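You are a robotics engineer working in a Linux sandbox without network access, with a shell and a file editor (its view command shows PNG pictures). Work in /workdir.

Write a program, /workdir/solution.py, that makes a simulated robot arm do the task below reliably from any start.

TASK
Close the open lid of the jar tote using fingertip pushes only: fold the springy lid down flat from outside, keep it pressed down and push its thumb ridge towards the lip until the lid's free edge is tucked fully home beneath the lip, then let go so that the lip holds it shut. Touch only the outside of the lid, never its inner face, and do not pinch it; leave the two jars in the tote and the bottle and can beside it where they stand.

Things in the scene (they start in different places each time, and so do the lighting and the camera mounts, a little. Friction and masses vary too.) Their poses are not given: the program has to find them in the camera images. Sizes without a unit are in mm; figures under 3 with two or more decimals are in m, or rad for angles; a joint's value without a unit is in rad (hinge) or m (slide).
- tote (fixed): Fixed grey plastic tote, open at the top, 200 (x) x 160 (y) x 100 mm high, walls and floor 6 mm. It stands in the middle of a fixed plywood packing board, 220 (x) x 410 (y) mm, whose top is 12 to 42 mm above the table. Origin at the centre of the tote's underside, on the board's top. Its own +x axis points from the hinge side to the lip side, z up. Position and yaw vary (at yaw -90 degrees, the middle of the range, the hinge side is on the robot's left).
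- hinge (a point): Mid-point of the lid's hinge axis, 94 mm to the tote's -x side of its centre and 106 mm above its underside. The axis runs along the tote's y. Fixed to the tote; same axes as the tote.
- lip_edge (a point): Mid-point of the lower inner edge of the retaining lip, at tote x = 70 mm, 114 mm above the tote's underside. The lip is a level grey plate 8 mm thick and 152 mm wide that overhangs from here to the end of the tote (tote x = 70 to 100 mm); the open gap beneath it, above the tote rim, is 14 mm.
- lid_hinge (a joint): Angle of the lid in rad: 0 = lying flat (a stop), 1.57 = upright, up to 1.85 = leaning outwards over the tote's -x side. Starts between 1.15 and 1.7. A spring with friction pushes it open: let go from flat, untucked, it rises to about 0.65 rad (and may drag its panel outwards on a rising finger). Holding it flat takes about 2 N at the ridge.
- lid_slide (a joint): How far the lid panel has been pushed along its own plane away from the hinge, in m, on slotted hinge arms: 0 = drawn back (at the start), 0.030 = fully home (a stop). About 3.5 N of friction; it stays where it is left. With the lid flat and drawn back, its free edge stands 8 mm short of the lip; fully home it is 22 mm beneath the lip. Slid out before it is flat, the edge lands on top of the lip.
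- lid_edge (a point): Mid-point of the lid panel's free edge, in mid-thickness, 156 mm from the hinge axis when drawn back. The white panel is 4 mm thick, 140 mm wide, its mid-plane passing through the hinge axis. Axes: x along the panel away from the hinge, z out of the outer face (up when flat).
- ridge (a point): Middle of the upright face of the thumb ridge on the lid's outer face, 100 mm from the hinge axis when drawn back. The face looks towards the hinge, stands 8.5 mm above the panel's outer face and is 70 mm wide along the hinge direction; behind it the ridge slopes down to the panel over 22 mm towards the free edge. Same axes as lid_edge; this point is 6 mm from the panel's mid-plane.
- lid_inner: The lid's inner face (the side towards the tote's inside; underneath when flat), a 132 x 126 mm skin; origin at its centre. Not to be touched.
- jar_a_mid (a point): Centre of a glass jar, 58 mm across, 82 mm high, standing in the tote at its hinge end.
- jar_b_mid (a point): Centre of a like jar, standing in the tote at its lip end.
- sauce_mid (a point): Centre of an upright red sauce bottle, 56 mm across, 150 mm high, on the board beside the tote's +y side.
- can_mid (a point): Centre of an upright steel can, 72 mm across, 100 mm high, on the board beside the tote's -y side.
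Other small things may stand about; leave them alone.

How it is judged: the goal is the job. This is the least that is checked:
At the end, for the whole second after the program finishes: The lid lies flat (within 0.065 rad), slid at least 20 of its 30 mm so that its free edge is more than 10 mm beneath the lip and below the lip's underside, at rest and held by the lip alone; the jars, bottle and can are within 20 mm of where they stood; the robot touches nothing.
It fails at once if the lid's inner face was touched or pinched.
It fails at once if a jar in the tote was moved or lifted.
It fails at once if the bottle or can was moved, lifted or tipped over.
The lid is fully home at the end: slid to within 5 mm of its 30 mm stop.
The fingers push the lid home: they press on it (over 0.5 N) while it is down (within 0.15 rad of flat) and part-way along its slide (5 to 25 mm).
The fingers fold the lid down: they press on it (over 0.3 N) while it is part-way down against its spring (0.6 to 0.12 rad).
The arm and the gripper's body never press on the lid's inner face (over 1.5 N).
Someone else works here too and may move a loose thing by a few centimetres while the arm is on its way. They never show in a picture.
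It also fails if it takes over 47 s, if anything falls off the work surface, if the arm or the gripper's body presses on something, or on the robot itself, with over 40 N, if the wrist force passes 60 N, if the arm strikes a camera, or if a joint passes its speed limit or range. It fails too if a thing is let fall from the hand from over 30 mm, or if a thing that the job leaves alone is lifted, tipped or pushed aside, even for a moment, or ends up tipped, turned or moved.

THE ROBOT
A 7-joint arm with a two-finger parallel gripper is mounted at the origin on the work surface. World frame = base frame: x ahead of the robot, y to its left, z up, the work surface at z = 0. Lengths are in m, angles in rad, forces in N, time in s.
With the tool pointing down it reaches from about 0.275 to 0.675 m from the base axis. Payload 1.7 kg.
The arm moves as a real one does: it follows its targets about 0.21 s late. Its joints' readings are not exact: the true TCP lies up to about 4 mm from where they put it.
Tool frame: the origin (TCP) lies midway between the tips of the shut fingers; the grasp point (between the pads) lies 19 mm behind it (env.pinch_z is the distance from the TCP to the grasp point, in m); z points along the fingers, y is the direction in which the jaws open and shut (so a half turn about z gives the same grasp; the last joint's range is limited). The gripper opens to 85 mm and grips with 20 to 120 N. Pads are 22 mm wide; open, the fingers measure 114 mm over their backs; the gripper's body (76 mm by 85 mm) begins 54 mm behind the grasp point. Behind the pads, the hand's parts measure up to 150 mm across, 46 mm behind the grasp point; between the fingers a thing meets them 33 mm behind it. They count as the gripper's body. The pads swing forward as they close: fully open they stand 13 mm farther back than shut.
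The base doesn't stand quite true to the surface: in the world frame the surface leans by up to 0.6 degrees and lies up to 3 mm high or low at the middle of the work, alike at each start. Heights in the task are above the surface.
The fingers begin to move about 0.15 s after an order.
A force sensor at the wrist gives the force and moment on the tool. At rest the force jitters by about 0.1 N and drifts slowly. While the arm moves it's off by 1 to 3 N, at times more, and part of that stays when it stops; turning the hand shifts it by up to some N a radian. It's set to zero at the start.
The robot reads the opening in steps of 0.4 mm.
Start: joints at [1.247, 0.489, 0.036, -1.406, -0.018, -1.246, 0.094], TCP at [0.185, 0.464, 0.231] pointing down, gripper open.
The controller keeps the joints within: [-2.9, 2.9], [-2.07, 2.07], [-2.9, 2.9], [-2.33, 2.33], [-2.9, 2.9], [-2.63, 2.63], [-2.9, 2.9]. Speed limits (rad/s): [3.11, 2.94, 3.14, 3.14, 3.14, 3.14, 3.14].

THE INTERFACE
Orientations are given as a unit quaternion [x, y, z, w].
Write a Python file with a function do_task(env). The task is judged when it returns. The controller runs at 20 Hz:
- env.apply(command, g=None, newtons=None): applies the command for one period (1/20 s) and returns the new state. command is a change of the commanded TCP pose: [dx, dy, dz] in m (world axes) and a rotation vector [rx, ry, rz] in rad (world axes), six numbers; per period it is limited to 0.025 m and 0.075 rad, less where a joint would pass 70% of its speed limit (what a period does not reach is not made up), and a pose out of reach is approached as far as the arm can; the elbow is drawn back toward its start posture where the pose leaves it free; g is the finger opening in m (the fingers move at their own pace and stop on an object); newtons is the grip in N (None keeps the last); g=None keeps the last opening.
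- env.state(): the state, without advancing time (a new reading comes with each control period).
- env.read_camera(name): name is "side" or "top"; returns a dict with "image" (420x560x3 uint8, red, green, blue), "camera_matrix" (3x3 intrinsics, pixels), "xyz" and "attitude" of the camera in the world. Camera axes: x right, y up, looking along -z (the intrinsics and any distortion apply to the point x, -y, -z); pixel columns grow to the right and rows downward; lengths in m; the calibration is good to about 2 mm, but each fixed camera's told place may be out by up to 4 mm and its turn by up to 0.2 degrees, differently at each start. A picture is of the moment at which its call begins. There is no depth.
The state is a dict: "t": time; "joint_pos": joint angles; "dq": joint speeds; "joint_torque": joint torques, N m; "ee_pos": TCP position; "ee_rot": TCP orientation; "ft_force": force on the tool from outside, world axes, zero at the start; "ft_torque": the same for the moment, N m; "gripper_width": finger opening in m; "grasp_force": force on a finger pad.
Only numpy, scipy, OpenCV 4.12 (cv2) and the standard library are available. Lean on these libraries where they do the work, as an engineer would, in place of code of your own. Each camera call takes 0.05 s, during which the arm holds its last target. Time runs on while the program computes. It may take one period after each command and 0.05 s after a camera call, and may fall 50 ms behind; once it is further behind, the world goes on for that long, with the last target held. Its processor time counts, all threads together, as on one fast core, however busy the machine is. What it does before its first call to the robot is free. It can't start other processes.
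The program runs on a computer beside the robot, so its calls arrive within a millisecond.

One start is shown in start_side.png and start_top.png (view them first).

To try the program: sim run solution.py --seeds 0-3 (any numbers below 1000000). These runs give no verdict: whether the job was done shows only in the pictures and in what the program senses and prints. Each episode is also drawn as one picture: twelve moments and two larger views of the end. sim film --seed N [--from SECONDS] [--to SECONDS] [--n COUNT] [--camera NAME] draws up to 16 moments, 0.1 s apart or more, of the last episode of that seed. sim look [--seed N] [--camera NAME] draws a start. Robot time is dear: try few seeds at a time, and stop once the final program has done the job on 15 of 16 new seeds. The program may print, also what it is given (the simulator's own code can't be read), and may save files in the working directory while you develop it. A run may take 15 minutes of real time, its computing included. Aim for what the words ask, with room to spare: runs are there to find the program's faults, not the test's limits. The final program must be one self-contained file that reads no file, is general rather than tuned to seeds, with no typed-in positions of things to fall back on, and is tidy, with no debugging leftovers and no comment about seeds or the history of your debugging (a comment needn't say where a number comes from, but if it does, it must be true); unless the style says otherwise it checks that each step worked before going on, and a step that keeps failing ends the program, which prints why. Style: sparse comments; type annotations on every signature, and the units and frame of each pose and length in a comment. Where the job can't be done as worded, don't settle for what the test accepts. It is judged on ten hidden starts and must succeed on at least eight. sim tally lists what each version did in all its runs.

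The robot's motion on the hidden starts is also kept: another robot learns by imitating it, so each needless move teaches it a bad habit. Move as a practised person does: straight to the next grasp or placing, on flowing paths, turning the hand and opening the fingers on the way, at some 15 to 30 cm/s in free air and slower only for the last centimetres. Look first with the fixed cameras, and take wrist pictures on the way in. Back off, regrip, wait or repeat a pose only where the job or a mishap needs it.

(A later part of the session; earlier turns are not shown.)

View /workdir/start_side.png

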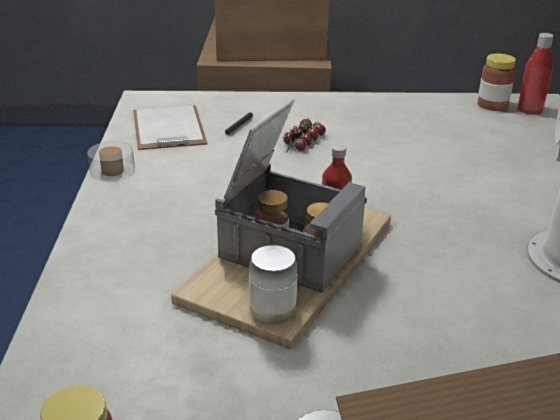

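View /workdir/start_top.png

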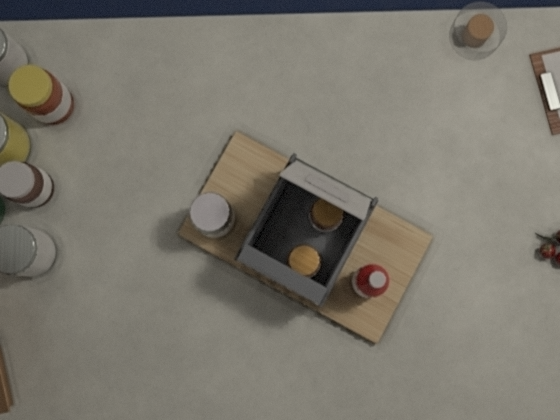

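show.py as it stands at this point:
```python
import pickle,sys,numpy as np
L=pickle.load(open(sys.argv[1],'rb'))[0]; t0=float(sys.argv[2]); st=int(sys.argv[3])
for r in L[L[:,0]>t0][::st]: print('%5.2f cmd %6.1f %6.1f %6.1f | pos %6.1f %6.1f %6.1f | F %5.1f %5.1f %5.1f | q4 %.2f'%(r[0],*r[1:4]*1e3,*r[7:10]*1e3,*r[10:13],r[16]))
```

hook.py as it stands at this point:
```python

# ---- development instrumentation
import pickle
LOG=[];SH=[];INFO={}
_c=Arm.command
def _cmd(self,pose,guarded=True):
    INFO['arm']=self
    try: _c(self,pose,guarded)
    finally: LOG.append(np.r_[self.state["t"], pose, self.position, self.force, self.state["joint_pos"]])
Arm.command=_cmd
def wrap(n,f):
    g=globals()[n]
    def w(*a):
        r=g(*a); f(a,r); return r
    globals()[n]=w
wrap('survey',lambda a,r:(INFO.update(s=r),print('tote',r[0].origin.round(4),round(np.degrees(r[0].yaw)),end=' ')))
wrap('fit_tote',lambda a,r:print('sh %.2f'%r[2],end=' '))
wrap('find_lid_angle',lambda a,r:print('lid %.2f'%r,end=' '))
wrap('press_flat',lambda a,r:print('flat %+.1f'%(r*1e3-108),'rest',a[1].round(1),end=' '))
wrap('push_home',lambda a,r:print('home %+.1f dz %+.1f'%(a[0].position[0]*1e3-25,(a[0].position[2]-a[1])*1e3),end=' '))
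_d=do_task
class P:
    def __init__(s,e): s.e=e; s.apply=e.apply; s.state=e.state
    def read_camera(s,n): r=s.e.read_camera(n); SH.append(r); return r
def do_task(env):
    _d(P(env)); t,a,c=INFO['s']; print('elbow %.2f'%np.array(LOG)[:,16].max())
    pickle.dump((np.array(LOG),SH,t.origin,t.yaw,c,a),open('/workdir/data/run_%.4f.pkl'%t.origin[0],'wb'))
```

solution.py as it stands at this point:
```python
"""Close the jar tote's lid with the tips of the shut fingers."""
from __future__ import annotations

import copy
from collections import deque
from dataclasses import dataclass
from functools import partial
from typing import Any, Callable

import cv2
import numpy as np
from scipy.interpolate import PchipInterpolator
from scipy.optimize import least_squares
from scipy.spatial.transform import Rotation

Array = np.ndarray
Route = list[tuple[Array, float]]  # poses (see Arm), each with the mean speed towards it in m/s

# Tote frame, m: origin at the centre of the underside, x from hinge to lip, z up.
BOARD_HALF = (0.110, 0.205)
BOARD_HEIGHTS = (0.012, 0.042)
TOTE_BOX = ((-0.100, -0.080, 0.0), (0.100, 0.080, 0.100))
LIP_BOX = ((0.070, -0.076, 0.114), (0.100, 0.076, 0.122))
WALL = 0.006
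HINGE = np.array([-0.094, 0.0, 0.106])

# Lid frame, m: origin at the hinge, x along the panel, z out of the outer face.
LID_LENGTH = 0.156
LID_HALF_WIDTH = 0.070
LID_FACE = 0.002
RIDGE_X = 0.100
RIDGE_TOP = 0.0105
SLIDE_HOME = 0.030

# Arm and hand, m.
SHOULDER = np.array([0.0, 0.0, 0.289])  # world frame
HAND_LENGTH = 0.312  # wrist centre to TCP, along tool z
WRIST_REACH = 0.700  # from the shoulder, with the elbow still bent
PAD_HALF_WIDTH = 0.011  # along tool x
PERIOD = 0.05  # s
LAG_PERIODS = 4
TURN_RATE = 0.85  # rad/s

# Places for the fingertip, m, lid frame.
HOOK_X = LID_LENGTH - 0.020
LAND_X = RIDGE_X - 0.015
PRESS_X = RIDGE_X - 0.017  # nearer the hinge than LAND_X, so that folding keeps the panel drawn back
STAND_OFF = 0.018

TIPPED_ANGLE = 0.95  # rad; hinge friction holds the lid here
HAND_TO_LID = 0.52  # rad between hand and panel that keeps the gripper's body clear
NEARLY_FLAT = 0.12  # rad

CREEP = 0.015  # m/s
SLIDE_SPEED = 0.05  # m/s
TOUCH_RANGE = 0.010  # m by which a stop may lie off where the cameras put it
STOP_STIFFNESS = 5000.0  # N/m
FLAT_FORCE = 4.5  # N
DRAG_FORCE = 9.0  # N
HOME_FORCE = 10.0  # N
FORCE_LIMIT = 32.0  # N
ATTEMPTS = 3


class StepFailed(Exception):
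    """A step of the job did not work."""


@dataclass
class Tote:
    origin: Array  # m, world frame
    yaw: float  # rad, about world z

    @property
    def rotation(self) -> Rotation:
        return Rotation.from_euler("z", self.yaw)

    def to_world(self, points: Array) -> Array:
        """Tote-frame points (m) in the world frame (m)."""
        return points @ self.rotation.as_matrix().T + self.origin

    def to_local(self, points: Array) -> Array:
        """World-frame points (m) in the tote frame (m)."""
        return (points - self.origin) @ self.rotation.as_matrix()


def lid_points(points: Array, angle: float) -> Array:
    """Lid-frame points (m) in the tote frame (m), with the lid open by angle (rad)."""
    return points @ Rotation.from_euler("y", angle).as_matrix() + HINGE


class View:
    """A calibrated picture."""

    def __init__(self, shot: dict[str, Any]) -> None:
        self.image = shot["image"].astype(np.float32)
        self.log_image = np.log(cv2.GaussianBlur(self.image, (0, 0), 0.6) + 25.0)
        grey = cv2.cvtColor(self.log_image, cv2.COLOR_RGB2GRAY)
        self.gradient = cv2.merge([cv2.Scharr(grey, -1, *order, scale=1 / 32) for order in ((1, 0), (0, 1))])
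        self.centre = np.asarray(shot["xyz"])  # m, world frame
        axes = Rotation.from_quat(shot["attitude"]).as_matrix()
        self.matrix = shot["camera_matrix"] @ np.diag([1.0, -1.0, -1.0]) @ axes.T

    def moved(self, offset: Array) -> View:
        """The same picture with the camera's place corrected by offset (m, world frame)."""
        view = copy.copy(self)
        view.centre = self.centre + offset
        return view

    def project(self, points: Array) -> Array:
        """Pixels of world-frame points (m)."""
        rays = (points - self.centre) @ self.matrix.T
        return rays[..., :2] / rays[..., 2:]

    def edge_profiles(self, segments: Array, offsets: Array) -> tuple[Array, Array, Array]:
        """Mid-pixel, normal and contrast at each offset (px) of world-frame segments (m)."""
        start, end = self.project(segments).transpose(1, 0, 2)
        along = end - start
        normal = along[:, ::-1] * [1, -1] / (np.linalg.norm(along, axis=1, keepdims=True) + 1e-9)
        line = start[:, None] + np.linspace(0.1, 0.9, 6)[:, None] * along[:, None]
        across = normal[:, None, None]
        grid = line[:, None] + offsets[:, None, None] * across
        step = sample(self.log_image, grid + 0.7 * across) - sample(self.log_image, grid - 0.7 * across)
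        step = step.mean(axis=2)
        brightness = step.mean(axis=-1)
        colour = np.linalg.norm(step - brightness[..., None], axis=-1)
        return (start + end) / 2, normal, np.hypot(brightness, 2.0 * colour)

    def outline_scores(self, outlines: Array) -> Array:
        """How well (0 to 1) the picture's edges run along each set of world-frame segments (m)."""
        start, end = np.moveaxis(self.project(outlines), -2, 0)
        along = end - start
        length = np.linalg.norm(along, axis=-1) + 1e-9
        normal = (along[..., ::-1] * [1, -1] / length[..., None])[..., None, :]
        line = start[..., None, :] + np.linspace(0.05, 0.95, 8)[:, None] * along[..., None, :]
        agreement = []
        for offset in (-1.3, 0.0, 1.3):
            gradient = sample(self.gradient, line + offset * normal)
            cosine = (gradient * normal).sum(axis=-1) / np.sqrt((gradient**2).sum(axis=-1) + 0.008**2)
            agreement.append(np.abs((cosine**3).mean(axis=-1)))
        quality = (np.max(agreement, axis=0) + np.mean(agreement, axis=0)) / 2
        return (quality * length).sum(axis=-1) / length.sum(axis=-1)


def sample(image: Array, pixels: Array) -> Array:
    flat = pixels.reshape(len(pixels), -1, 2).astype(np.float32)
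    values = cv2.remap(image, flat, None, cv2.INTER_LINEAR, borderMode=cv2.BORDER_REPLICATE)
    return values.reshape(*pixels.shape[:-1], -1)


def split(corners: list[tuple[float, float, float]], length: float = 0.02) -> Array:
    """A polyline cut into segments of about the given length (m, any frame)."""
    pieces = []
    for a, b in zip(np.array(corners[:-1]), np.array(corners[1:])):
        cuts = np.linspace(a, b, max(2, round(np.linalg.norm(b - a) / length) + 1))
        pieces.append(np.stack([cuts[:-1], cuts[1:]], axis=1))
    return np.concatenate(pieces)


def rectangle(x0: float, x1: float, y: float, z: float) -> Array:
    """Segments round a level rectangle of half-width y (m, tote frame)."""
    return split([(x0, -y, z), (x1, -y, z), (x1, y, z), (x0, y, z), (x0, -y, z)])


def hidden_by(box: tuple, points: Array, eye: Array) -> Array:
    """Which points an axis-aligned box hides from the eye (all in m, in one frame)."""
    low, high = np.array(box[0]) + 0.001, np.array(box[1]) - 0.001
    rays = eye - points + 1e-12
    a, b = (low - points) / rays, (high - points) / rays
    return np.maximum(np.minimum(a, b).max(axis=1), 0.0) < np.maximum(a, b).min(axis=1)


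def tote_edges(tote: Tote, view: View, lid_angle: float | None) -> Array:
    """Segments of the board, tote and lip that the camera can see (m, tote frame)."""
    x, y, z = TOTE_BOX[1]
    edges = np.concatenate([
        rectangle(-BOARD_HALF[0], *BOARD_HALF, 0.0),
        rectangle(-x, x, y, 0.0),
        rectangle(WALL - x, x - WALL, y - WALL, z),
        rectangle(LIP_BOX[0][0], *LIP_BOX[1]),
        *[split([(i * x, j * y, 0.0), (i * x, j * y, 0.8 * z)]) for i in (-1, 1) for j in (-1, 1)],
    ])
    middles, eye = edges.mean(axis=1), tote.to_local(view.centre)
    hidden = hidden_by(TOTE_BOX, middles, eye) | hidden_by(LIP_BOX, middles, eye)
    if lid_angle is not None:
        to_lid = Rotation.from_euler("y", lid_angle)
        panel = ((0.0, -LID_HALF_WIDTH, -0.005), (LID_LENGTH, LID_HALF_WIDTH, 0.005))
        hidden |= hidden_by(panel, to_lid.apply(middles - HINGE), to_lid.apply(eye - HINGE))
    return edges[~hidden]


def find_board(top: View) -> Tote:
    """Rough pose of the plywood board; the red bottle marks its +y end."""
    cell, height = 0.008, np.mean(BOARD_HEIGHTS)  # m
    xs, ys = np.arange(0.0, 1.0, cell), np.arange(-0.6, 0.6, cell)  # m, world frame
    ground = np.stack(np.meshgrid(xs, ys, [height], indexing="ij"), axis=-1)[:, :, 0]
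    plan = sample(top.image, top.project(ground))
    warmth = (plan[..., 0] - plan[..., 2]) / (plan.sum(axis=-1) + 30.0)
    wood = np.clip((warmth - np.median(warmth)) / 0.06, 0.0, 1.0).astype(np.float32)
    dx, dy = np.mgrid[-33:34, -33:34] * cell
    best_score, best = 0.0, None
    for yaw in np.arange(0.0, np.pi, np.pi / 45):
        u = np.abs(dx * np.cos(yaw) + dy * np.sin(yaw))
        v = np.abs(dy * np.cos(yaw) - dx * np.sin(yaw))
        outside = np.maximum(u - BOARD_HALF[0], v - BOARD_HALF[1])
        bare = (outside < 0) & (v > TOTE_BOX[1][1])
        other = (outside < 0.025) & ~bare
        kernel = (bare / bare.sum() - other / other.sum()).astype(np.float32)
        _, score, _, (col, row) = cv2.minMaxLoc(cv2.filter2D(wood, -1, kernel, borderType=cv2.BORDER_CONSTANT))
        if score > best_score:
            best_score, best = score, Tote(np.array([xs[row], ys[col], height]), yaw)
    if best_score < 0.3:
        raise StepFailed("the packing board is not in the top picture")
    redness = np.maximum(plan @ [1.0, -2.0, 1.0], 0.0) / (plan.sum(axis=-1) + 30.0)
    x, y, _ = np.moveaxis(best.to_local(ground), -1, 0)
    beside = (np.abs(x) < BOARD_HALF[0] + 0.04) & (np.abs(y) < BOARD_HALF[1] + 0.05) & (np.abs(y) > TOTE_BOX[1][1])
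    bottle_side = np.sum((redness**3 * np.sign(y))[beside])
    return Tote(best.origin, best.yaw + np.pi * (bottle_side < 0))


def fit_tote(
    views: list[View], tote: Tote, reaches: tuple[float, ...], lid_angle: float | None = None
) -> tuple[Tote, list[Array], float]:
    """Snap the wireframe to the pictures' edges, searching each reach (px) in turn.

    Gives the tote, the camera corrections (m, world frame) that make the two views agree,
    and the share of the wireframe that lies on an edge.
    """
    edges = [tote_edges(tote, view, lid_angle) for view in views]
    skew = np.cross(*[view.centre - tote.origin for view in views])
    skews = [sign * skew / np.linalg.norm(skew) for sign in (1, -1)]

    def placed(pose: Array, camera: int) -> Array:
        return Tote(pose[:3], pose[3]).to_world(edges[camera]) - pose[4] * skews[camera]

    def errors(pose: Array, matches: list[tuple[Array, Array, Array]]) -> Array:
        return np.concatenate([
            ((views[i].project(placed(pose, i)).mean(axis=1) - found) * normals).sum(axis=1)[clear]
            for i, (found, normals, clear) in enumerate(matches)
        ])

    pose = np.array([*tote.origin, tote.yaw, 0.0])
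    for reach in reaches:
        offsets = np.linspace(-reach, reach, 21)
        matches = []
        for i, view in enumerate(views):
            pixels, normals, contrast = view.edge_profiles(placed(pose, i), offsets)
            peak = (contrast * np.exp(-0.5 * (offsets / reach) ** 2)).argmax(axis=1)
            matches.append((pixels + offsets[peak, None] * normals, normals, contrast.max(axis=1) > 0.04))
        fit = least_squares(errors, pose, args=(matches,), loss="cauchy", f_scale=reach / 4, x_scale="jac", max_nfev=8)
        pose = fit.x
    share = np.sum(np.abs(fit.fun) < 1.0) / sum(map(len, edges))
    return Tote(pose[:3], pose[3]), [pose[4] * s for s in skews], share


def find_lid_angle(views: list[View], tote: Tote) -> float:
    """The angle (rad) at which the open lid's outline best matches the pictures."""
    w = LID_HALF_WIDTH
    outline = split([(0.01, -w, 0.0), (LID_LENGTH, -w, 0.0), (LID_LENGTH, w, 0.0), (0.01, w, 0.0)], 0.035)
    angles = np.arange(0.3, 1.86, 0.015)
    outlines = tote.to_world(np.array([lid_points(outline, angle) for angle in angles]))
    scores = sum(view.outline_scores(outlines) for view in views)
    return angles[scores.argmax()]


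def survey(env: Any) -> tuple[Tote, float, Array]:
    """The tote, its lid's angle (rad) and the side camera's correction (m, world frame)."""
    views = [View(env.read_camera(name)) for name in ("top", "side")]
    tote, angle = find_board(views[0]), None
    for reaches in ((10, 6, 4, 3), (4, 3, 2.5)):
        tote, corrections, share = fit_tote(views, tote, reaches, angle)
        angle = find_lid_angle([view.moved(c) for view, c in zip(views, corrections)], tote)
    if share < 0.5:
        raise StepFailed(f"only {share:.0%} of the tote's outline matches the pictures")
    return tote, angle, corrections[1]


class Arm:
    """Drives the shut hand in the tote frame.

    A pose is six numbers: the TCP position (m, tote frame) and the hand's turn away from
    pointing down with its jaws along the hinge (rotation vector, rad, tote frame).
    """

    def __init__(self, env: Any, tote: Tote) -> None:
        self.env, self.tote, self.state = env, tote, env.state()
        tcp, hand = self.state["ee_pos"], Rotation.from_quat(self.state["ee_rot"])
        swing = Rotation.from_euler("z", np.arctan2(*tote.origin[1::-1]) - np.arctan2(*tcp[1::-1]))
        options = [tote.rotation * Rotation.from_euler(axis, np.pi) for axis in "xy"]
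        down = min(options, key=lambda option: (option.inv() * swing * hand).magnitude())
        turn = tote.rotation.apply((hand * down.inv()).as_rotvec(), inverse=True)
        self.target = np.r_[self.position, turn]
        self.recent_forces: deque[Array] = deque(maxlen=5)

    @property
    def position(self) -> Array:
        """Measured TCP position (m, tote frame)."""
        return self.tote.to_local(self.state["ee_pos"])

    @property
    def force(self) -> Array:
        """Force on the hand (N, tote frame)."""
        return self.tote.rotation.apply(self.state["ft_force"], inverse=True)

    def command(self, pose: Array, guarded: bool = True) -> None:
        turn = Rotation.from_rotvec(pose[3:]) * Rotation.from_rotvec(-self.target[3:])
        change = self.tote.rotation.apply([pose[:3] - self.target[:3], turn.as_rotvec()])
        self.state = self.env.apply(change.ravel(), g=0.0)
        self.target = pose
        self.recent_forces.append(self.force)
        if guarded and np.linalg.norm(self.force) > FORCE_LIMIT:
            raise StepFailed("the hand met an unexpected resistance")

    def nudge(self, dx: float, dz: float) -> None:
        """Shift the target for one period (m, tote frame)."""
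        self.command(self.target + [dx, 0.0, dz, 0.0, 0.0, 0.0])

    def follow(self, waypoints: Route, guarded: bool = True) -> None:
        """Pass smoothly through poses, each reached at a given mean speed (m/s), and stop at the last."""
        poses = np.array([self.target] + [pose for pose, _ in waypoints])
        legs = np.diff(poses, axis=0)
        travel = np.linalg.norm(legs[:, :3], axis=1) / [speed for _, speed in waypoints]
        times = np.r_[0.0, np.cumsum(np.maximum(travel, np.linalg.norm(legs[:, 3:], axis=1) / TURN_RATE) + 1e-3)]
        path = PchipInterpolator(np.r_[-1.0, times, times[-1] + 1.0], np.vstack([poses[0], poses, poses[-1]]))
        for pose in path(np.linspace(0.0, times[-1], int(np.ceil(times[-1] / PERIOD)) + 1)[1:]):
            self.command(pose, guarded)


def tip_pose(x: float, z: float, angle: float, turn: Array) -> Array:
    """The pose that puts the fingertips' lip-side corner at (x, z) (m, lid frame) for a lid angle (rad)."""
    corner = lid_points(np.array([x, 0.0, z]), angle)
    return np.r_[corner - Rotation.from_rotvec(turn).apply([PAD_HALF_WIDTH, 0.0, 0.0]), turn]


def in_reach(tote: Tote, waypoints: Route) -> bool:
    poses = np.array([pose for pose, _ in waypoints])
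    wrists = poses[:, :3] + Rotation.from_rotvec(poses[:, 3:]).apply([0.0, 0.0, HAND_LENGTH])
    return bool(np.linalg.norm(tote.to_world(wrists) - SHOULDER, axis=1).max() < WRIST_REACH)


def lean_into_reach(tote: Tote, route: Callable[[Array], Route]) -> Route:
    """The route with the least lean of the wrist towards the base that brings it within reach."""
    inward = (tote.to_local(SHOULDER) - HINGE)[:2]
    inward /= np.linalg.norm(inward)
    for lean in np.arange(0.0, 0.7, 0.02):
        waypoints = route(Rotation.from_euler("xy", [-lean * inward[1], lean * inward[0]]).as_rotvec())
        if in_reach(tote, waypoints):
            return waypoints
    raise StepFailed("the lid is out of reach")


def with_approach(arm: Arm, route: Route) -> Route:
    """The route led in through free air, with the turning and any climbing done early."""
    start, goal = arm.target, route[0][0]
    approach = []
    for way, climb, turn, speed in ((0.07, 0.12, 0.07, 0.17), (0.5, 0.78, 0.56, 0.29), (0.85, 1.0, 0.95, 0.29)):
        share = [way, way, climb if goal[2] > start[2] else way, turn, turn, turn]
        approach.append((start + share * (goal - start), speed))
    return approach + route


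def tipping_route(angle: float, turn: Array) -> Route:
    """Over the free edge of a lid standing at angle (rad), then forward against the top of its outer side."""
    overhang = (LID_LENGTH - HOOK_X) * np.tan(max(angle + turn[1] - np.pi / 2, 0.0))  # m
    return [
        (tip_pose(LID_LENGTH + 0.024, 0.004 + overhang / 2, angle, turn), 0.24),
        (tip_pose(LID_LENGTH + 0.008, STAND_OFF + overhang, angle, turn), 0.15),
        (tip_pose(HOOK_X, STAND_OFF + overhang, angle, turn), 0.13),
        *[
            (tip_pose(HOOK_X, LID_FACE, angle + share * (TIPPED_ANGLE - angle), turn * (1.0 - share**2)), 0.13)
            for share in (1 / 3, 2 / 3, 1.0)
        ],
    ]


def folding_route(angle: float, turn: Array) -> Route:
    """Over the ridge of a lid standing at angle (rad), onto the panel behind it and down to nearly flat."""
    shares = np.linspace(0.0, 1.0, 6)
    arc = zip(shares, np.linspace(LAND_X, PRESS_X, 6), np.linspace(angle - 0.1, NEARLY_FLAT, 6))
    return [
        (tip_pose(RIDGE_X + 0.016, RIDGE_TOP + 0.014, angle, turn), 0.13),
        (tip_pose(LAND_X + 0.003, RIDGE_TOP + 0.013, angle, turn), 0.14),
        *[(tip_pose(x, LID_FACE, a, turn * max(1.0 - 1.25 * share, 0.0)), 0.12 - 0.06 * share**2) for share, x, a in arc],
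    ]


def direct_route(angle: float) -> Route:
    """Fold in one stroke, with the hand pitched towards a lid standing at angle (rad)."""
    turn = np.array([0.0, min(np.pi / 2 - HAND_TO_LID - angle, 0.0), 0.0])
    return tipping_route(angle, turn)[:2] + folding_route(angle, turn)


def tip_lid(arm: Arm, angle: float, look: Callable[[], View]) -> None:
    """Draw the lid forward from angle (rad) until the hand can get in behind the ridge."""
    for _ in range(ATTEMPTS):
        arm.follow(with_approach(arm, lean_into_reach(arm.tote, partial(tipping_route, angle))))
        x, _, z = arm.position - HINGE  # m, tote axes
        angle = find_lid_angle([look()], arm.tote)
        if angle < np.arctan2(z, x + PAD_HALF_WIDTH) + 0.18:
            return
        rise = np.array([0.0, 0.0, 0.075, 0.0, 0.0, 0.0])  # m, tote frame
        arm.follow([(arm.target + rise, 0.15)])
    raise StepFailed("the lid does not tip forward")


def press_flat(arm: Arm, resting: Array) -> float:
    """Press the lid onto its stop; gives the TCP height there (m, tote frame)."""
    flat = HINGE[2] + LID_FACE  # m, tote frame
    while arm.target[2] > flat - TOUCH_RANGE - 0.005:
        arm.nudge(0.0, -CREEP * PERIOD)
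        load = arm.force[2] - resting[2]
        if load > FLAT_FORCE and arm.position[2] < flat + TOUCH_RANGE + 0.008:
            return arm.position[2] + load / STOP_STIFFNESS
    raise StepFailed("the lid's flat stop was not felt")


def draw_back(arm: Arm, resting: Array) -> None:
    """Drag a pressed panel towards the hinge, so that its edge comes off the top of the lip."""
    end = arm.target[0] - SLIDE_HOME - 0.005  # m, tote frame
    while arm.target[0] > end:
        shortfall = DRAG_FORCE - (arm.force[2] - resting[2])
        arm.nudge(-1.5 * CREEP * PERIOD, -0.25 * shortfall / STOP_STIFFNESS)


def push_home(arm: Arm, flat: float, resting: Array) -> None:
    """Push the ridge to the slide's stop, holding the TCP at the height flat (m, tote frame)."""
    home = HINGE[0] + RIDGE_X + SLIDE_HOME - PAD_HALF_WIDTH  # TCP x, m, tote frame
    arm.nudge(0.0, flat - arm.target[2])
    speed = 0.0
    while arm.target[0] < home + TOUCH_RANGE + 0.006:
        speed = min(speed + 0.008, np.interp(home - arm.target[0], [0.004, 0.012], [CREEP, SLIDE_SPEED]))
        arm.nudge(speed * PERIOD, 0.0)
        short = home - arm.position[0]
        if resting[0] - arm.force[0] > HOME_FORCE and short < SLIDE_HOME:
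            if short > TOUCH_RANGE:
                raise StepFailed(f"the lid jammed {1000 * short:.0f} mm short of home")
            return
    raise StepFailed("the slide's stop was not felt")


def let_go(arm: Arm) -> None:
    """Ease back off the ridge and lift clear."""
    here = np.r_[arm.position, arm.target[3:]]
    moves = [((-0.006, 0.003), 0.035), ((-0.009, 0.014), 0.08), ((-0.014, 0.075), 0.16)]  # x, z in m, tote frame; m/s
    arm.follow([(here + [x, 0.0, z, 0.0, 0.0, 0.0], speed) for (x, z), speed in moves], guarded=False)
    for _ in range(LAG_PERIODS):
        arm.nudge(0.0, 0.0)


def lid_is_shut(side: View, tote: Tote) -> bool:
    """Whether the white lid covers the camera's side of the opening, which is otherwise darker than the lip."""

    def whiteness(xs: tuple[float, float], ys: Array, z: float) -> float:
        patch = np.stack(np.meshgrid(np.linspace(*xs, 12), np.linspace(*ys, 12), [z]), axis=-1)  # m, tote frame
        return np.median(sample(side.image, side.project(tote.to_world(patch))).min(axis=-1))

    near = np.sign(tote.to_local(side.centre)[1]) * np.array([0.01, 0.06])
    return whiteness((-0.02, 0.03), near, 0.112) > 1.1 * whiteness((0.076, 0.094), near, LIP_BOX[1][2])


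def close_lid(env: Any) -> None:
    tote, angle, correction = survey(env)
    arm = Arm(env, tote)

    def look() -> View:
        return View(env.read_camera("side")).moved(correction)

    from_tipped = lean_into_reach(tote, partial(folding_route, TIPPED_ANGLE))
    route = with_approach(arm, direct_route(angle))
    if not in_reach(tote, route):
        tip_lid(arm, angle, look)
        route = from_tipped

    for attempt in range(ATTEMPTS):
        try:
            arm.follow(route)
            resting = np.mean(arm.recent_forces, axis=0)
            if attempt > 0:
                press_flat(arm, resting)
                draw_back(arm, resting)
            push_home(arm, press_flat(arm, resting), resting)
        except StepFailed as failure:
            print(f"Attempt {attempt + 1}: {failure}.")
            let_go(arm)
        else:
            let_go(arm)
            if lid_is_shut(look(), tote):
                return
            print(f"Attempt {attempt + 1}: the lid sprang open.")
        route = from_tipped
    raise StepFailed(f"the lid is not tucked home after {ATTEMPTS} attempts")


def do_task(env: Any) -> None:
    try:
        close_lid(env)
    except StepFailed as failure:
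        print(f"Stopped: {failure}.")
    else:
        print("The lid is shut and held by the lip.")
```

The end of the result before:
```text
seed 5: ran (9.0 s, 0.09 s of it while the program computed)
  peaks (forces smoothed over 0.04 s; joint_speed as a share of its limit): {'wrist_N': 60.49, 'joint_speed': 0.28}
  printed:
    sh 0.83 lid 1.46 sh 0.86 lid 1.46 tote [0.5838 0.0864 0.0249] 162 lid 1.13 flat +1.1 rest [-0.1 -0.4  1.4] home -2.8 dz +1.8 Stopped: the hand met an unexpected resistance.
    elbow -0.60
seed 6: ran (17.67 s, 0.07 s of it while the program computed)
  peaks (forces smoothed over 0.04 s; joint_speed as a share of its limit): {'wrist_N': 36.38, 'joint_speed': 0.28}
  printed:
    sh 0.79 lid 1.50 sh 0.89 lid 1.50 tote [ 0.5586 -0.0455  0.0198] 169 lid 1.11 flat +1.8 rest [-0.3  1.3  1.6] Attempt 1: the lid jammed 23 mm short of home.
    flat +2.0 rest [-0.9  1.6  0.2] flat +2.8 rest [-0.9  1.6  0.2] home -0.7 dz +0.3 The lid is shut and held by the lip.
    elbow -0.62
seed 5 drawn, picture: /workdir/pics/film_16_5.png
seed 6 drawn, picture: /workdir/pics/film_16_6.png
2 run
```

```bash
cd /workdir; python3 show.py data/run_0.5838.pkl 5.8 1; echo; python3 show.py data/run_0.5586.pkl 6.6 2
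```

View /workdir/pics/film_16_5.png

```text
 5.84 cmd  -22.8    0.0  106.7 | pos  -22.8   -0.1  109.7 | F   0.3   0.0   2.4 | q4 -1.08
 5.89 cmd  -22.8    0.0  105.9 | pos  -22.8   -0.1  109.0 | F   0.4  -0.0   2.2 | q4 -1.08
 5.94 cmd  -22.8    0.0  105.2 | pos  -22.8   -0.1  108.2 | F   1.3  -0.3   4.7 | q4 -1.08
 5.99 cmd  -22.8    0.0  104.4 | pos  -22.8   -0.1  107.7 | F   2.1  -0.2   8.5 | q4 -1.08
 6.04 cmd  -22.8    0.0  121.1 | pos  -22.9   -0.1  107.4 | F   2.9  -0.0  10.9 | q4 -1.08
 6.09 cmd  -22.8    0.0  121.1 | pos  -22.9   -0.1  107.2 | F   3.2  -0.3  11.4 | q4 -1.08
 6.14 cmd  -22.8    0.0  121.1 | pos  -22.8   -0.0  108.5 | F  -1.4  -0.8   1.9 | q4 -1.08
 6.19 cmd  -22.8    0.0  121.1 | pos  -22.8    0.0  111.3 | F  -2.0   0.5   0.2 | q4 -1.08
 6.24 cmd  -22.8    0.0  121.1 | pos  -22.9    0.1  114.5 | F  -1.6  -0.2   0.4 | q4 -1.07
 6.29 cmd  -22.8    0.0  121.1 | pos  -23.2    0.1  117.2 | F  -1.4   0.1   0.4 | q4 -1.07
 6.34 cmd  -22.8    0.0  121.1 | pos  -23.4    0.1  119.0 | F  -2.2   0.2   0.7 | q4 -1.07
 6.39 cmd  -22.8    0.0  121.1 | pos  -23.3    0.2  119.9 | F  -2.0   0.1   0.6 | q4 -1.07
 6.44 cmd  -22.8    0.0  121.1 | pos  -23.1    0.2  120.3 | F  -2.2  -0.1   0.4 | q4 -1.07
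 6.49 cmd  -22.8    0.0  121.1 | pos  -23.0    0.2  120.4 | F  -2.1   0.1   0.4 | q4 -1.07
 6.54 cmd  -22.4    0.0  121.1 | pos  -23.0    0.1  120.5 | F  -2.2   0.1   0.3 | q4 -1.07
 6.59 cmd  -21.6    0.0  121.1 | pos  -23.0    0.1  120.6 | F  -1.9   0.2   0.5 | q4 -1.07
 6.64 cmd  -20.4    0.0  121.1 | pos  -23.0    0.0  120.9 | F  -1.9   0.4   0.6 | q4 -1.07
 6.69 cmd  -18.8    0.0  121.1 | pos  -22.8    0.1  121.0 | F  -2.3  -0.1   0.7 | q4 -1.07
 6.74 cmd  -16.8    0.0  121.1 | pos  -22.0    0.2  121.0 | F  -2.6   0.4   1.1 | q4 -1.07
 6.79 cmd  -14.4    0.0  121.1 | pos  -21.4    0.4  121.1 | F  -3.2   0.2   1.1 | q4 -1.08
 6.84 cmd  -11.9    0.0  121.1 | pos  -20.3    0.5  121.1 | F  -3.6   0.3   0.8 | q4 -1.08
 6.89 cmd   -9.4    0.0  121.1 | pos  -18.6    0.5  121.1 | F  -3.2  -0.1   0.7 | q4 -1.09
 6.94 cmd   -6.9    0.0  121.1 | pos  -16.5    0.4  121.1 | F  -3.0  -0.1   0.7 | q4 -1.10
 6.99 cmd   -4.4    0.0  121.1 | pos  -14.2    0.3  121.2 | F  -3.0  -0.2   0.9 | q4 -1.11
 7.04 cmd   -1.9    0.0  121.1 | pos  -11.8    0.2  121.3 | F  -3.3  -0.0   1.2 | q4 -1.12
 7.09 cmd    0.6    0.0  121.1 | pos   -9.4    0.0  121.4 | F  -2.5   0.6   1.3 | q4 -1.13
 7.14 cmd    3.1    0.0  121.1 | pos   -7.2   -0.1  121.5 | F  -5.2   0.5   0.4 | q4 -1.14
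 7.19 cmd    5.6    0.0  121.1 | pos   -5.1   -0.1  121.6 | F  -5.0   0.3   1.0 | q4 -1.15
 7.24 cmd    8.1    0.0  121.1 | pos   -2.5   -0.0  121.6 | F  -5.4   0.4   0.7 | q4 -1.16
 7.29 cmd   10.6    0.0  121.1 | pos    0.1   -0.1  121.5 | F  -5.4   0.5   0.7 | q4 -1.17
 7.34 cmd   13.1    0.0  121.1 | pos    2.7   -0.1  121.4 | F  -4.8   0.3   0.9 | q4 -1.18
 7.39 cmd   15.5    0.0  121.1 | pos    5.3   -0.1  121.3 | F  -6.2   0.9   0.4 | q4 -1.19
 7.44 cmd   17.5    0.0  121.1 | pos    7.8   -0.1  121.3 | F  -5.6   0.4   2.4 | q4 -1.20
 7.49 cmd   19.0    0.0  121.1 | pos    9.9   -0.1  121.6 | F  -6.8  -0.2   3.3 | q4 -1.21
 7.54 cmd   20.2    0.0  121.1 | pos   12.2   -0.1  121.8 | F  -6.0   0.6   4.8 | q4 -1.22
 7.59 cmd   21.1    0.0  121.1 | pos   14.2   -0.2  122.0 | F  -6.9   0.5   5.3 | q4 -1.23
 7.64 cmd   21.9    0.0  121.1 | pos   15.9   -0.2  122.2 | F  -7.0   0.4   6.3 | q4 -1.24
 7.69 cmd   22.6    0.0  121.1 | pos   17.3   -0.2  122.3 | F  -6.9   0.5   7.0 | q4 -1.24
 7.74 cmd   23.4    0.0  121.1 | pos   18.4   -0.2  122.5 | F  -7.3   0.2   7.7 | q4 -1.25
 7.79 cmd   24.1    0.0  121.1 | pos   19.3   -0.2  122.6 | F  -7.6   0.2   9.0 | q4 -1.25
 7.84 cmd   24.9    0.0  121.1 | pos   20.0   -0.2  122.6 | F  -7.8   0.4   9.2 | q4 -1.26
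 7.89 cmd   25.6    0.0  121.1 | pos   20.8   -0.2  122.7 | F  -8.3   0.1   9.9 | q4 -1.26
 7.94 cmd   26.4    0.0  121.1 | pos   21.4   -0.2  122.8 | F  -8.6   0.0  10.4 | q4 -1.26
 7.99 cmd   27.1    0.0  121.1 | pos   22.1   -0.2  122.9 | F  -8.6  -0.0  10.8 | q4 -1.27
 8.04 cmd   27.9    0.0  121.1 | pos   22.2   -0.2  122.9 | F -13.4   0.9   7.0 | q4 -1.27
 8.09 cmd   27.4   -0.0  121.2 | pos   22.3   -0.2  123.0 | F -15.9   0.6   6.6 | q4 -1.27
 8.14 cmd   26.2   -0.0  121.5 | pos   22.4   -0.2  123.0 | F -18.1   0.3   4.0 | q4 -1.27
 8.19 cmd   24.5   -0.1  122.0 | pos   22.4   -0.2  123.1 | F -19.2  -0.2   1.6 | q4 -1.28
 8.24 cmd   22.4   -0.1  122.6 | pos   22.4   -0.2  123.1 | F -18.7  -0.5   0.5 | q4 -1.28
 8.29 cmd   20.3   -0.2  123.5 | pos   22.4   -0.2  123.2 | F -16.8   0.1  -2.6 | q4 -1.28
 8.34 cmd   18.3   -0.2  124.4 | pos   22.3   -0.1  123.4 | F -13.6  -0.0  -2.1 | q4 -1.27
 8.39 cmd   16.6   -0.2  125.5 | pos   22.2   -0.2  123.6 | F  -9.2   0.3  -1.5 | q4 -1.27
 8.44 cmd   15.4   -0.2  127.4 | pos   22.0   -0.3  123.7 | F  -4.3   0.3  -0.5 | q4 -1.26
 8.49 cmd   14.3   -0.2  131.1 | pos   21.7   -0.4  124.0 | F  -1.1   0.1  -0.1 | q4 -1.25
 8.54 cmd   13.4   -0.2  135.8 | pos   20.4   -0.5  124.7 | F  -1.2  -0.4  -0.1 | q4 -1.25
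 8.59 cmd   12.6   -0.2  141.7 | pos   18.7   -0.6  126.3 | F  -1.3  -0.8  -0.3 | q4 -1.24
 8.64 cmd   11.7   -0.2  150.1 | pos   17.1   -0.5  128.9 | F  -1.4  -0.5   0.1 | q4 -1.23
 8.69 cmd   10.8   -0.2  160.2 | pos   15.8   -0.4  132.3 | F  -2.2   0.4  -1.3 | q4 -1.22
 8.74 cmd   10.0   -0.2  170.9 | pos   14.7   -0.2  137.1 | F  -2.8  -0.1  -0.7 | q4 -1.21
 8.79 cmd    9.3   -0.2  181.1 | pos   13.7   -0.2  143.7 | F  -2.7  -0.4  -0.4 | q4 -1.19
 8.84 cmd    8.7   -0.2  189.8 | pos   12.6   -0.3  151.8 | F  -2.5  -0.3  -2.4 | q4 -1.17
 8.89 cmd    8.3   -0.2  195.7 | pos    8.3   -0.4  161.4 | F -20.5   0.2  -9.9 | q4 -1.16
 8.94 cmd    8.2   -0.2  197.9 | pos    3.2   -0.1  171.2 | F -40.7   0.1 -24.7 | q4 -1.13
 8.99 cmd    8.2   -0.2  197.9 | pos   -2.2    0.3  179.7 | F -58.9   1.3 -44.0 | q4 -1.12

 6.62 cmd  -22.8    0.0  115.8 | pos  -23.1   -0.0  114.5 | F  -1.5   1.9   0.6 | q4 -1.21
 6.72 cmd  -22.8    0.0  115.8 | pos  -23.1   -0.0  115.2 | F  -1.9   1.4   0.5 | q4 -1.21
 6.83 cmd  -21.6    0.0  115.8 | pos  -23.2   -0.1  115.5 | F  -1.6   1.6   0.7 | q4 -1.21
 6.92 cmd  -18.8    0.0  115.8 | pos  -22.8   -0.0  115.8 | F  -2.2   1.4   1.0 | q4 -1.21
 7.03 cmd  -14.4    0.0  115.8 | pos  -21.3    0.0  115.8 | F  -2.8   1.2   1.6 | q4 -1.22
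 7.12 cmd   -9.4    0.0  115.8 | pos  -18.4    0.3  115.8 | F  -2.9   1.3   2.0 | q4 -1.23
 7.22 cmd   -4.4    0.0  115.8 | pos  -14.1    0.3  115.9 | F  -2.8   1.4   1.1 | q4 -1.25
 7.33 cmd    0.6    0.0  115.8 | pos   -9.4    0.2  116.1 | F  -2.7   1.2   1.8 | q4 -1.27
 7.42 cmd    5.6    0.0  115.8 | pos   -5.0    0.0  116.2 | F  -5.1   1.2   1.2 | q4 -1.29
 7.53 cmd   10.6    0.0  115.8 | pos   -0.0   -0.0  116.2 | F  -4.8   2.2   0.4 | q4 -1.31
 7.62 cmd   12.7   -0.0  115.8 | pos    1.8   -0.1  116.5 | F -22.3   2.7  -9.2 | q4 -1.33
 7.72 cmd   10.3   -0.0  116.1 | pos    1.9   -0.1  117.4 | F -33.3   3.9 -14.2 | q4 -1.35
 7.83 cmd    6.3   -0.0  116.5 | pos    1.8   -0.1  118.1 | F -34.3   4.4 -14.4 | q4 -1.35
 7.92 cmd    1.8   -0.0  117.3 | pos    1.7   -0.1  118.2 | F -27.5   3.9 -11.3 | q4 -1.35
 8.03 cmd   -2.3   -0.0  118.4 | pos    1.6   -0.1  118.4 | F -15.3   3.3  -5.6 | q4 -1.33
 8.12 cmd   -5.1   -0.0  120.6 | pos    1.4   -0.1  118.2 | F  -3.4   2.5  -0.9 | q4 -1.32
 8.22 cmd   -7.0   -0.0  129.3 | pos   -0.4   -0.4  118.8 | F  -1.1   1.1  -0.4 | q4 -1.31
 8.32 cmd   -8.7   -0.0  143.7 | pos   -3.6   -0.5  122.7 | F  -1.1   1.5   0.4 | q4 -1.29
 8.43 cmd  -10.4   -0.0  164.5 | pos   -5.8   -0.3  130.8 | F  -0.9   0.5  -0.3 | q4 -1.27
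 8.53 cmd  -11.7   -0.0  183.1 | pos   -7.9   -0.2  145.6 | F  -0.5   1.2   0.1 | q4 -1.24
 8.62 cmd  -12.2   -0.0  191.2 | pos  -10.2   -0.3  164.2 | F  -0.9   1.6   0.2 | q4 -1.20
 8.72 cmd  -12.2   -0.0  191.2 | pos  -11.9   -0.3  179.8 | F  -1.0   1.6   1.5 | q4 -1.17
 8.82 cmd  -12.2   -0.0  191.2 | pos  -12.3   -0.2  187.4 | F  -1.1   1.4   0.6 | q4 -1.16
 8.93 cmd  -17.7   -0.0  195.0 | pos  -12.0   -0.1  189.3 | F  -0.8   1.5  -0.1 | q4 -1.15
 9.03 cmd  -30.8   -0.0  203.2 | pos  -13.6   -0.2  192.3 | F  -0.8   1.0   0.1 | q4 -1.14
 9.12 cmd  -46.0   -0.0  211.2 | pos  -21.0   -0.4  198.5 | F  -0.3   0.8   0.3 | q4 -1.10
 9.22 cmd  -58.0    0.0  214.6 | pos  -33.1   -0.6  205.6 | F  -1.4   2.6   0.6 | q4 -1.02
 9.32 cmd  -67.9    0.0  204.6 | pos  -46.4   -0.6  210.8 | F  -2.2   1.1   0.5 | q4 -0.94
 9.43 cmd  -72.9    0.0  190.9 | pos  -58.0   -0.4  210.1 | F  -1.7   1.4   0.5 | q4 -0.88
 9.53 cmd  -66.8    0.0  182.5 | pos  -66.2   -0.1  201.2 | F  -1.5   1.4  -0.0 | q4 -0.85
 9.62 cmd  -55.3    0.0  175.1 | pos  -68.2   -0.1  189.4 | F  -1.8   1.3  -0.1 | q4 -0.86
 9.72 cmd  -46.2    0.0  167.0 | pos  -63.0    0.4  180.3 | F  -0.9   1.5  -0.7 | q4 -0.91
 9.82 cmd  -38.8    0.0  158.4 | pos  -54.9    0.6  174.0 | F  -1.0   1.7   0.7 | q4 -0.97
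 9.93 cmd  -33.0    0.0  149.6 | pos  -47.0    0.3  167.2 | F   0.1   1.0   0.9 | q4 -1.03
10.03 cmd  -28.8    0.0  141.0 | pos  -39.8    0.2  158.9 | F  -1.0   1.7   0.0 | q4 -1.08
10.12 cmd  -26.0    0.0  133.1 | pos  -34.0    0.3  150.1 | F  -1.4   1.3   0.7 | q4 -1.12
10.22 cmd  -24.2    0.0  125.8 | pos  -29.7    0.3  141.6 | F  -0.8   1.9   0.9 | q4 -1.16
10.32 cmd  -23.0    0.0  119.1 | pos  -26.8    0.2  134.1 | F  -0.6   1.5  -0.1 | q4 -1.18
10.43 cmd  -22.8    0.0  117.2 | pos  -25.0    0.1  127.1 | F  -0.6   1.5  -0.5 | q4 -1.20
10.53 cmd  -22.8    0.0  115.7 | pos  -23.6    0.1  121.3 | F  -1.2   0.9  -0.4 | q4 -1.21
10.62 cmd  -22.8    0.0  114.2 | pos  -23.2    0.0  118.0 | F  -1.1   1.6   0.1 | q4 -1.22
10.72 cmd  -22.8    0.0  112.7 | pos  -23.1    0.0  116.1 | F  -1.1   1.6   0.0 | q4 -1.22
10.82 cmd  -22.8    0.0  111.2 | pos  -23.2    0.0  114.8 | F  -0.3   1.6   3.7 | q4 -1.23
10.93 cmd  -22.8    0.0  109.7 | pos  -23.0   -0.0  113.2 | F  -0.4   2.1   3.2 | q4 -1.23
11.03 cmd  -22.8    0.0  108.2 | pos  -22.9   -0.1  111.3 | F  -0.2   1.8   2.4 | q4 -1.23
11.12 cmd  -22.8    0.0  106.7 | pos  -22.8   -0.1  109.6 | F  -0.6   2.1   2.3 | q4 -1.23
11.22 cmd  -24.0    0.0  105.7 | pos  -22.8    0.0  108.5 | F   1.4   1.5   9.2 | q4 -1.23
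11.32 cmd  -26.2    0.0  105.9 | pos  -23.0    0.1  107.8 | F   2.6   0.8  14.3 | q4 -1.23
11.43 cmd  -28.5    0.0  106.5 | pos  -24.6    0.1  107.6 | F   3.0   1.1  15.8 | q4 -1.23
11.53 cmd  -30.7    0.0  107.1 | pos  -26.7    0.1  107.6 | F   2.5   1.3  15.7 | q4 -1.22
11.62 cmd  -33.0    0.0  107.7 | pos  -28.7    0.1  107.8 | F   2.4   1.6  14.2 | q4 -1.21
11.72 cmd  -35.2    0.0  108.2 | pos  -30.7    0.1  108.1 | F   2.3   1.4  12.2 | q4 -1.20
11.82 cmd  -37.5    0.0  108.5 | pos  -31.2    0.1  108.1 | F   9.1   1.4  13.6 | q4 -1.19
11.93 cmd  -39.7    0.0  109.0 | pos  -31.4    0.1  108.0 | F  15.3   1.3  15.0 | q4 -1.18
12.03 cmd  -42.0    0.0  109.5 | pos  -34.0    0.1  108.3 | F  11.2   1.5  12.2 | q4 -1.17
12.12 cmd  -44.2    0.0  109.7 | pos  -37.6   -0.0  108.8 | F   6.5   1.9   7.9 | q4 -1.16
12.22 cmd  -46.5    0.0  109.5 | pos  -40.5   -0.1  109.0 | F   4.3   1.6   5.5 | q4 -1.15
12.32 cmd  -48.7    0.0  109.1 | pos  -42.9   -0.2  109.1 | F   3.7   1.7   5.4 | q4 -1.14
12.43 cmd  -51.0    0.0  108.8 | pos  -44.6   -0.1  108.9 | F   7.0   1.4   8.2 | q4 -1.13
12.53 cmd  -53.2    0.0  108.7 | pos  -46.2   -0.1  108.8 | F   9.4   1.1  10.7 | q4 -1.12
12.62 cmd  -55.5    0.0  108.9 | pos  -48.0   -0.1  108.7 | F  10.9   1.6  12.4 | q4 -1.11
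12.72 cmd  -57.7    0.0  109.3 | pos  -50.2   -0.0  108.7 | F  11.5   1.8  11.8 | q4 -1.10
12.82 cmd  -58.8    0.0  108.7 | pos  -53.0   -0.1  108.9 | F   9.1   1.4   9.7 | q4 -1.08
12.93 cmd  -58.4    0.0  110.8 | pos  -55.0   -0.1  108.8 | F  11.0   1.3  12.2 | q4 -1.07
13.03 cmd  -56.4    0.0  110.8 | pos  -55.7   -0.1  109.2 | F   4.0   1.6   4.8 | q4 -1.07
13.12 cmd  -52.8    0.0  110.8 | pos  -56.9   -0.2  109.3 | F   0.4   1.9   2.1 | q4 -1.07
13.22 cmd  -47.9    0.0  110.8 | pos  -56.2   -0.2  109.5 | F  -3.1   1.4   1.2 | q4 -1.08
13.32 cmd  -42.9    0.0  110.8 | pos  -52.3    0.2  110.0 | F  -2.6   1.9   0.8 | q4 -1.10
13.43 cmd  -37.9    0.0  110.8 | pos  -47.8    0.3  110.7 | F  -1.9   1.6   0.9 | q4 -1.12
13.53 cmd  -32.9    0.0  110.8 | pos  -43.0    0.1  111.0 | F  -1.8   1.0   0.6 | q4 -1.14
13.62 cmd  -27.9    0.0  110.8 | pos  -38.2   -0.0  111.1 | F  -3.0   1.2   1.6 | q4 -1.17
13.72 cmd  -22.9    0.0  110.8 | pos  -33.4   -0.1  111.1 | F  -3.6   1.5   1.9 | q4 -1.19
13.82 cmd  -17.9    0.0  110.8 | pos  -28.2   -0.1  111.0 | F  -3.6   1.7   2.4 | q4 -1.21
13.93 cmd  -12.9    0.0  110.8 | pos  -23.0   -0.1  110.9 | F  -2.9   1.7   1.3 | q4 -1.23
14.03 cmd   -7.9    0.0  110.8 | pos  -18.0   -0.1  110.8 | F  -2.8   1.5   1.3 | q4 -1.26
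14.12 cmd   -2.9    0.0  110.8 | pos  -12.9   -0.0  110.8 | F  -2.6   1.4   2.0 | q4 -1.28
14.22 cmd    2.1    0.0  110.8 | pos   -7.9   -0.0  110.8 | F  -2.6   1.9   1.6 | q4 -1.30
14.32 cmd    7.1    0.0  110.8 | pos   -3.5   -0.1  110.9 | F  -4.6   0.9   1.0 | q4 -1.32
14.43 cmd   12.1    0.0  110.8 | pos    1.6   -0.1  110.9 | F  -4.1   1.3   1.2 | q4 -1.34
14.53 cmd   16.7    0.0  110.8 | pos    6.7   -0.1  110.9 | F  -4.6   1.1   1.5 | q4 -1.36
14.62 cmd   19.7    0.0  110.8 | pos   11.7   -0.1  110.9 | F  -4.8   1.1   0.5 | q4 -1.38
14.72 cmd   21.6    0.0  110.8 | pos   15.9   -0.1  111.0 | F  -4.8   1.2   1.0 | q4 -1.40
14.82 cmd   23.1    0.0  110.8 | pos   18.9   -0.1  111.0 | F  -4.4   1.2   0.9 | q4 -1.41
14.93 cmd   24.6    0.0  110.8 | pos   21.0   -0.1  110.9 | F  -4.4   1.0   1.0 | q4 -1.42
15.03 cmd   26.1    0.0  110.8 | pos   22.8   -0.1  110.7 | F  -4.3   1.1   1.3 | q4 -1.42
15.12 cmd   27.6    0.0  110.8 | pos   24.2   -0.1  110.7 | F  -8.6   0.5   0.4 | q4 -1.43
15.22 cmd   29.1    0.0  110.8 | pos   24.3   -0.1  111.1 | F -11.4   0.8  -0.3 | q4 -1.43
15.32 cmd   27.3   -0.0  111.1 | pos   24.3   -0.2  111.5 | F -14.9   1.2  -0.7 | q4 -1.44
15.43 cmd   23.5   -0.1  111.9 | pos   24.2   -0.2  112.0 | F -15.1   1.1  -0.7 | q4 -1.44
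15.53 cmd   19.5   -0.1  113.3 | pos   24.1   -0.1  112.5 | F  -8.7   1.2  -0.2 | q4 -1.43
15.62 cmd   17.0   -0.1  116.8 | pos   23.8   -0.2  112.8 | F  -0.6   1.2   0.4 | q4 -1.42
15.72 cmd   15.2   -0.1  125.6 | pos   21.3   -0.3  113.7 | F  -0.9   1.0   0.2 | q4 -1.41
15.82 cmd   13.5   -0.1  140.7 | pos   18.4   -0.2  118.1 | F  -1.5   1.7  -0.6 | q4 -1.39
15.93 cmd   11.9   -0.1  160.9 | pos   16.3   -0.1  127.0 | F  -0.6   1.7  -1.3 | q4 -1.37
16.02 cmd   10.7   -0.1  178.5 | pos   14.2   -0.1  142.2 | F  -1.0   1.7   0.6 | q4 -1.34
16.12 cmd   10.3   -0.1  186.1 | pos   12.1   -0.2  160.3 | F  -0.4   1.4   1.5 | q4 -1.31
16.23 cmd   10.3   -0.1  186.1 | pos   10.5   -0.2  175.2 | F  -0.8   2.0   1.5 | q4 -1.28
16.32 cmd   10.3   -0.1  186.1 | pos   10.1   -0.1  182.4 | F  -1.1   2.0  -0.1 | q4 -1.27
```

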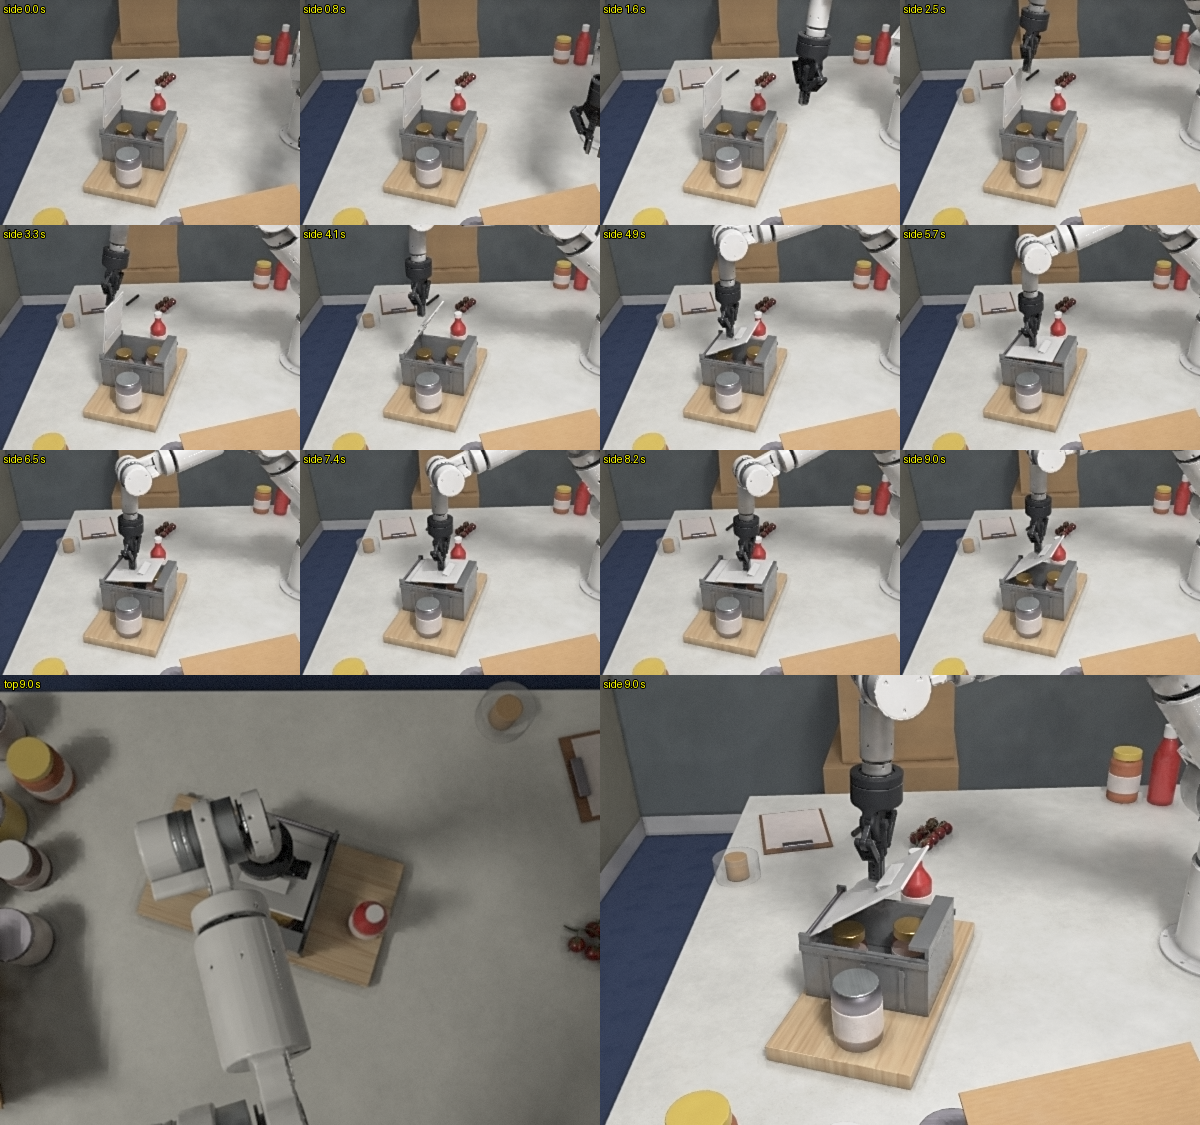

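```bash
cd /workdir; python3 - <<'E'
s=open('solution.py').read()
a=s.index('    """Ease back off'); b=s.index('    for _ in range(LAG_PERIODS)')
s=s[:a]+'''    """Ease off the ridge and rise on an arc about the hinge, so that an untucked lid cannot wedge the fingers."""
    x, _, z = arm.position - HINGE + [PAD_HALF_WIDTH, 0.0, 0.0]  # m, tote axes
    radius, angle = np.hypot(x, z), np.arctan2(z, x)
    arc = ((0.006, 0.025, 0.035), (0.009, 0.12, 0.08), (0.012, 0.35, 0.17), (0.014, 0.6, 0.15))  # m, rad, m/s
    route = [(tip_pose(radius - back, 0.0, angle + rise, arm.target[3:]), speed) for back, rise, speed in arc]
    arm.follow(route, guarded=False)
'''+s[b:]
s=s.replace('SLIDE_SPEED = 0.05 ','SLIDE_SPEED = 0.045 ')
open('solution.py','w').write(s)
f=open('fault.py').read()
open('fault.py','w').write(s+f[f.index('\n# ---- dev'):])
E
sim run fault.py --seeds 5
```

```text
seed 5: ran (18.09 s, 0.09 s of it while the program computed)
  peaks (forces smoothed over 0.04 s; joint_speed as a share of its limit): {'wrist_N': 21.56, 'joint_speed': 0.28}
  printed:
    sh 0.83 lid 1.46 sh 0.86 lid 1.46 tote [0.5838 0.0864 0.0249] 162 lid 1.13 flat +1.1 rest [-0.1 -0.4  1.4] home -2.8 dz +1.7 Attempt 1: the lid sprang open.
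    flat +12.5 rest [-0.8 -0.2  1.3] flat +1.5 rest [-0.8 -0.2  1.3] home -0.9 dz +0.3 The lid is shut and held by the lip.
    elbow -0.60
seed 5 drawn, picture: /workdir/pics/film_17_5.png
1 run
```

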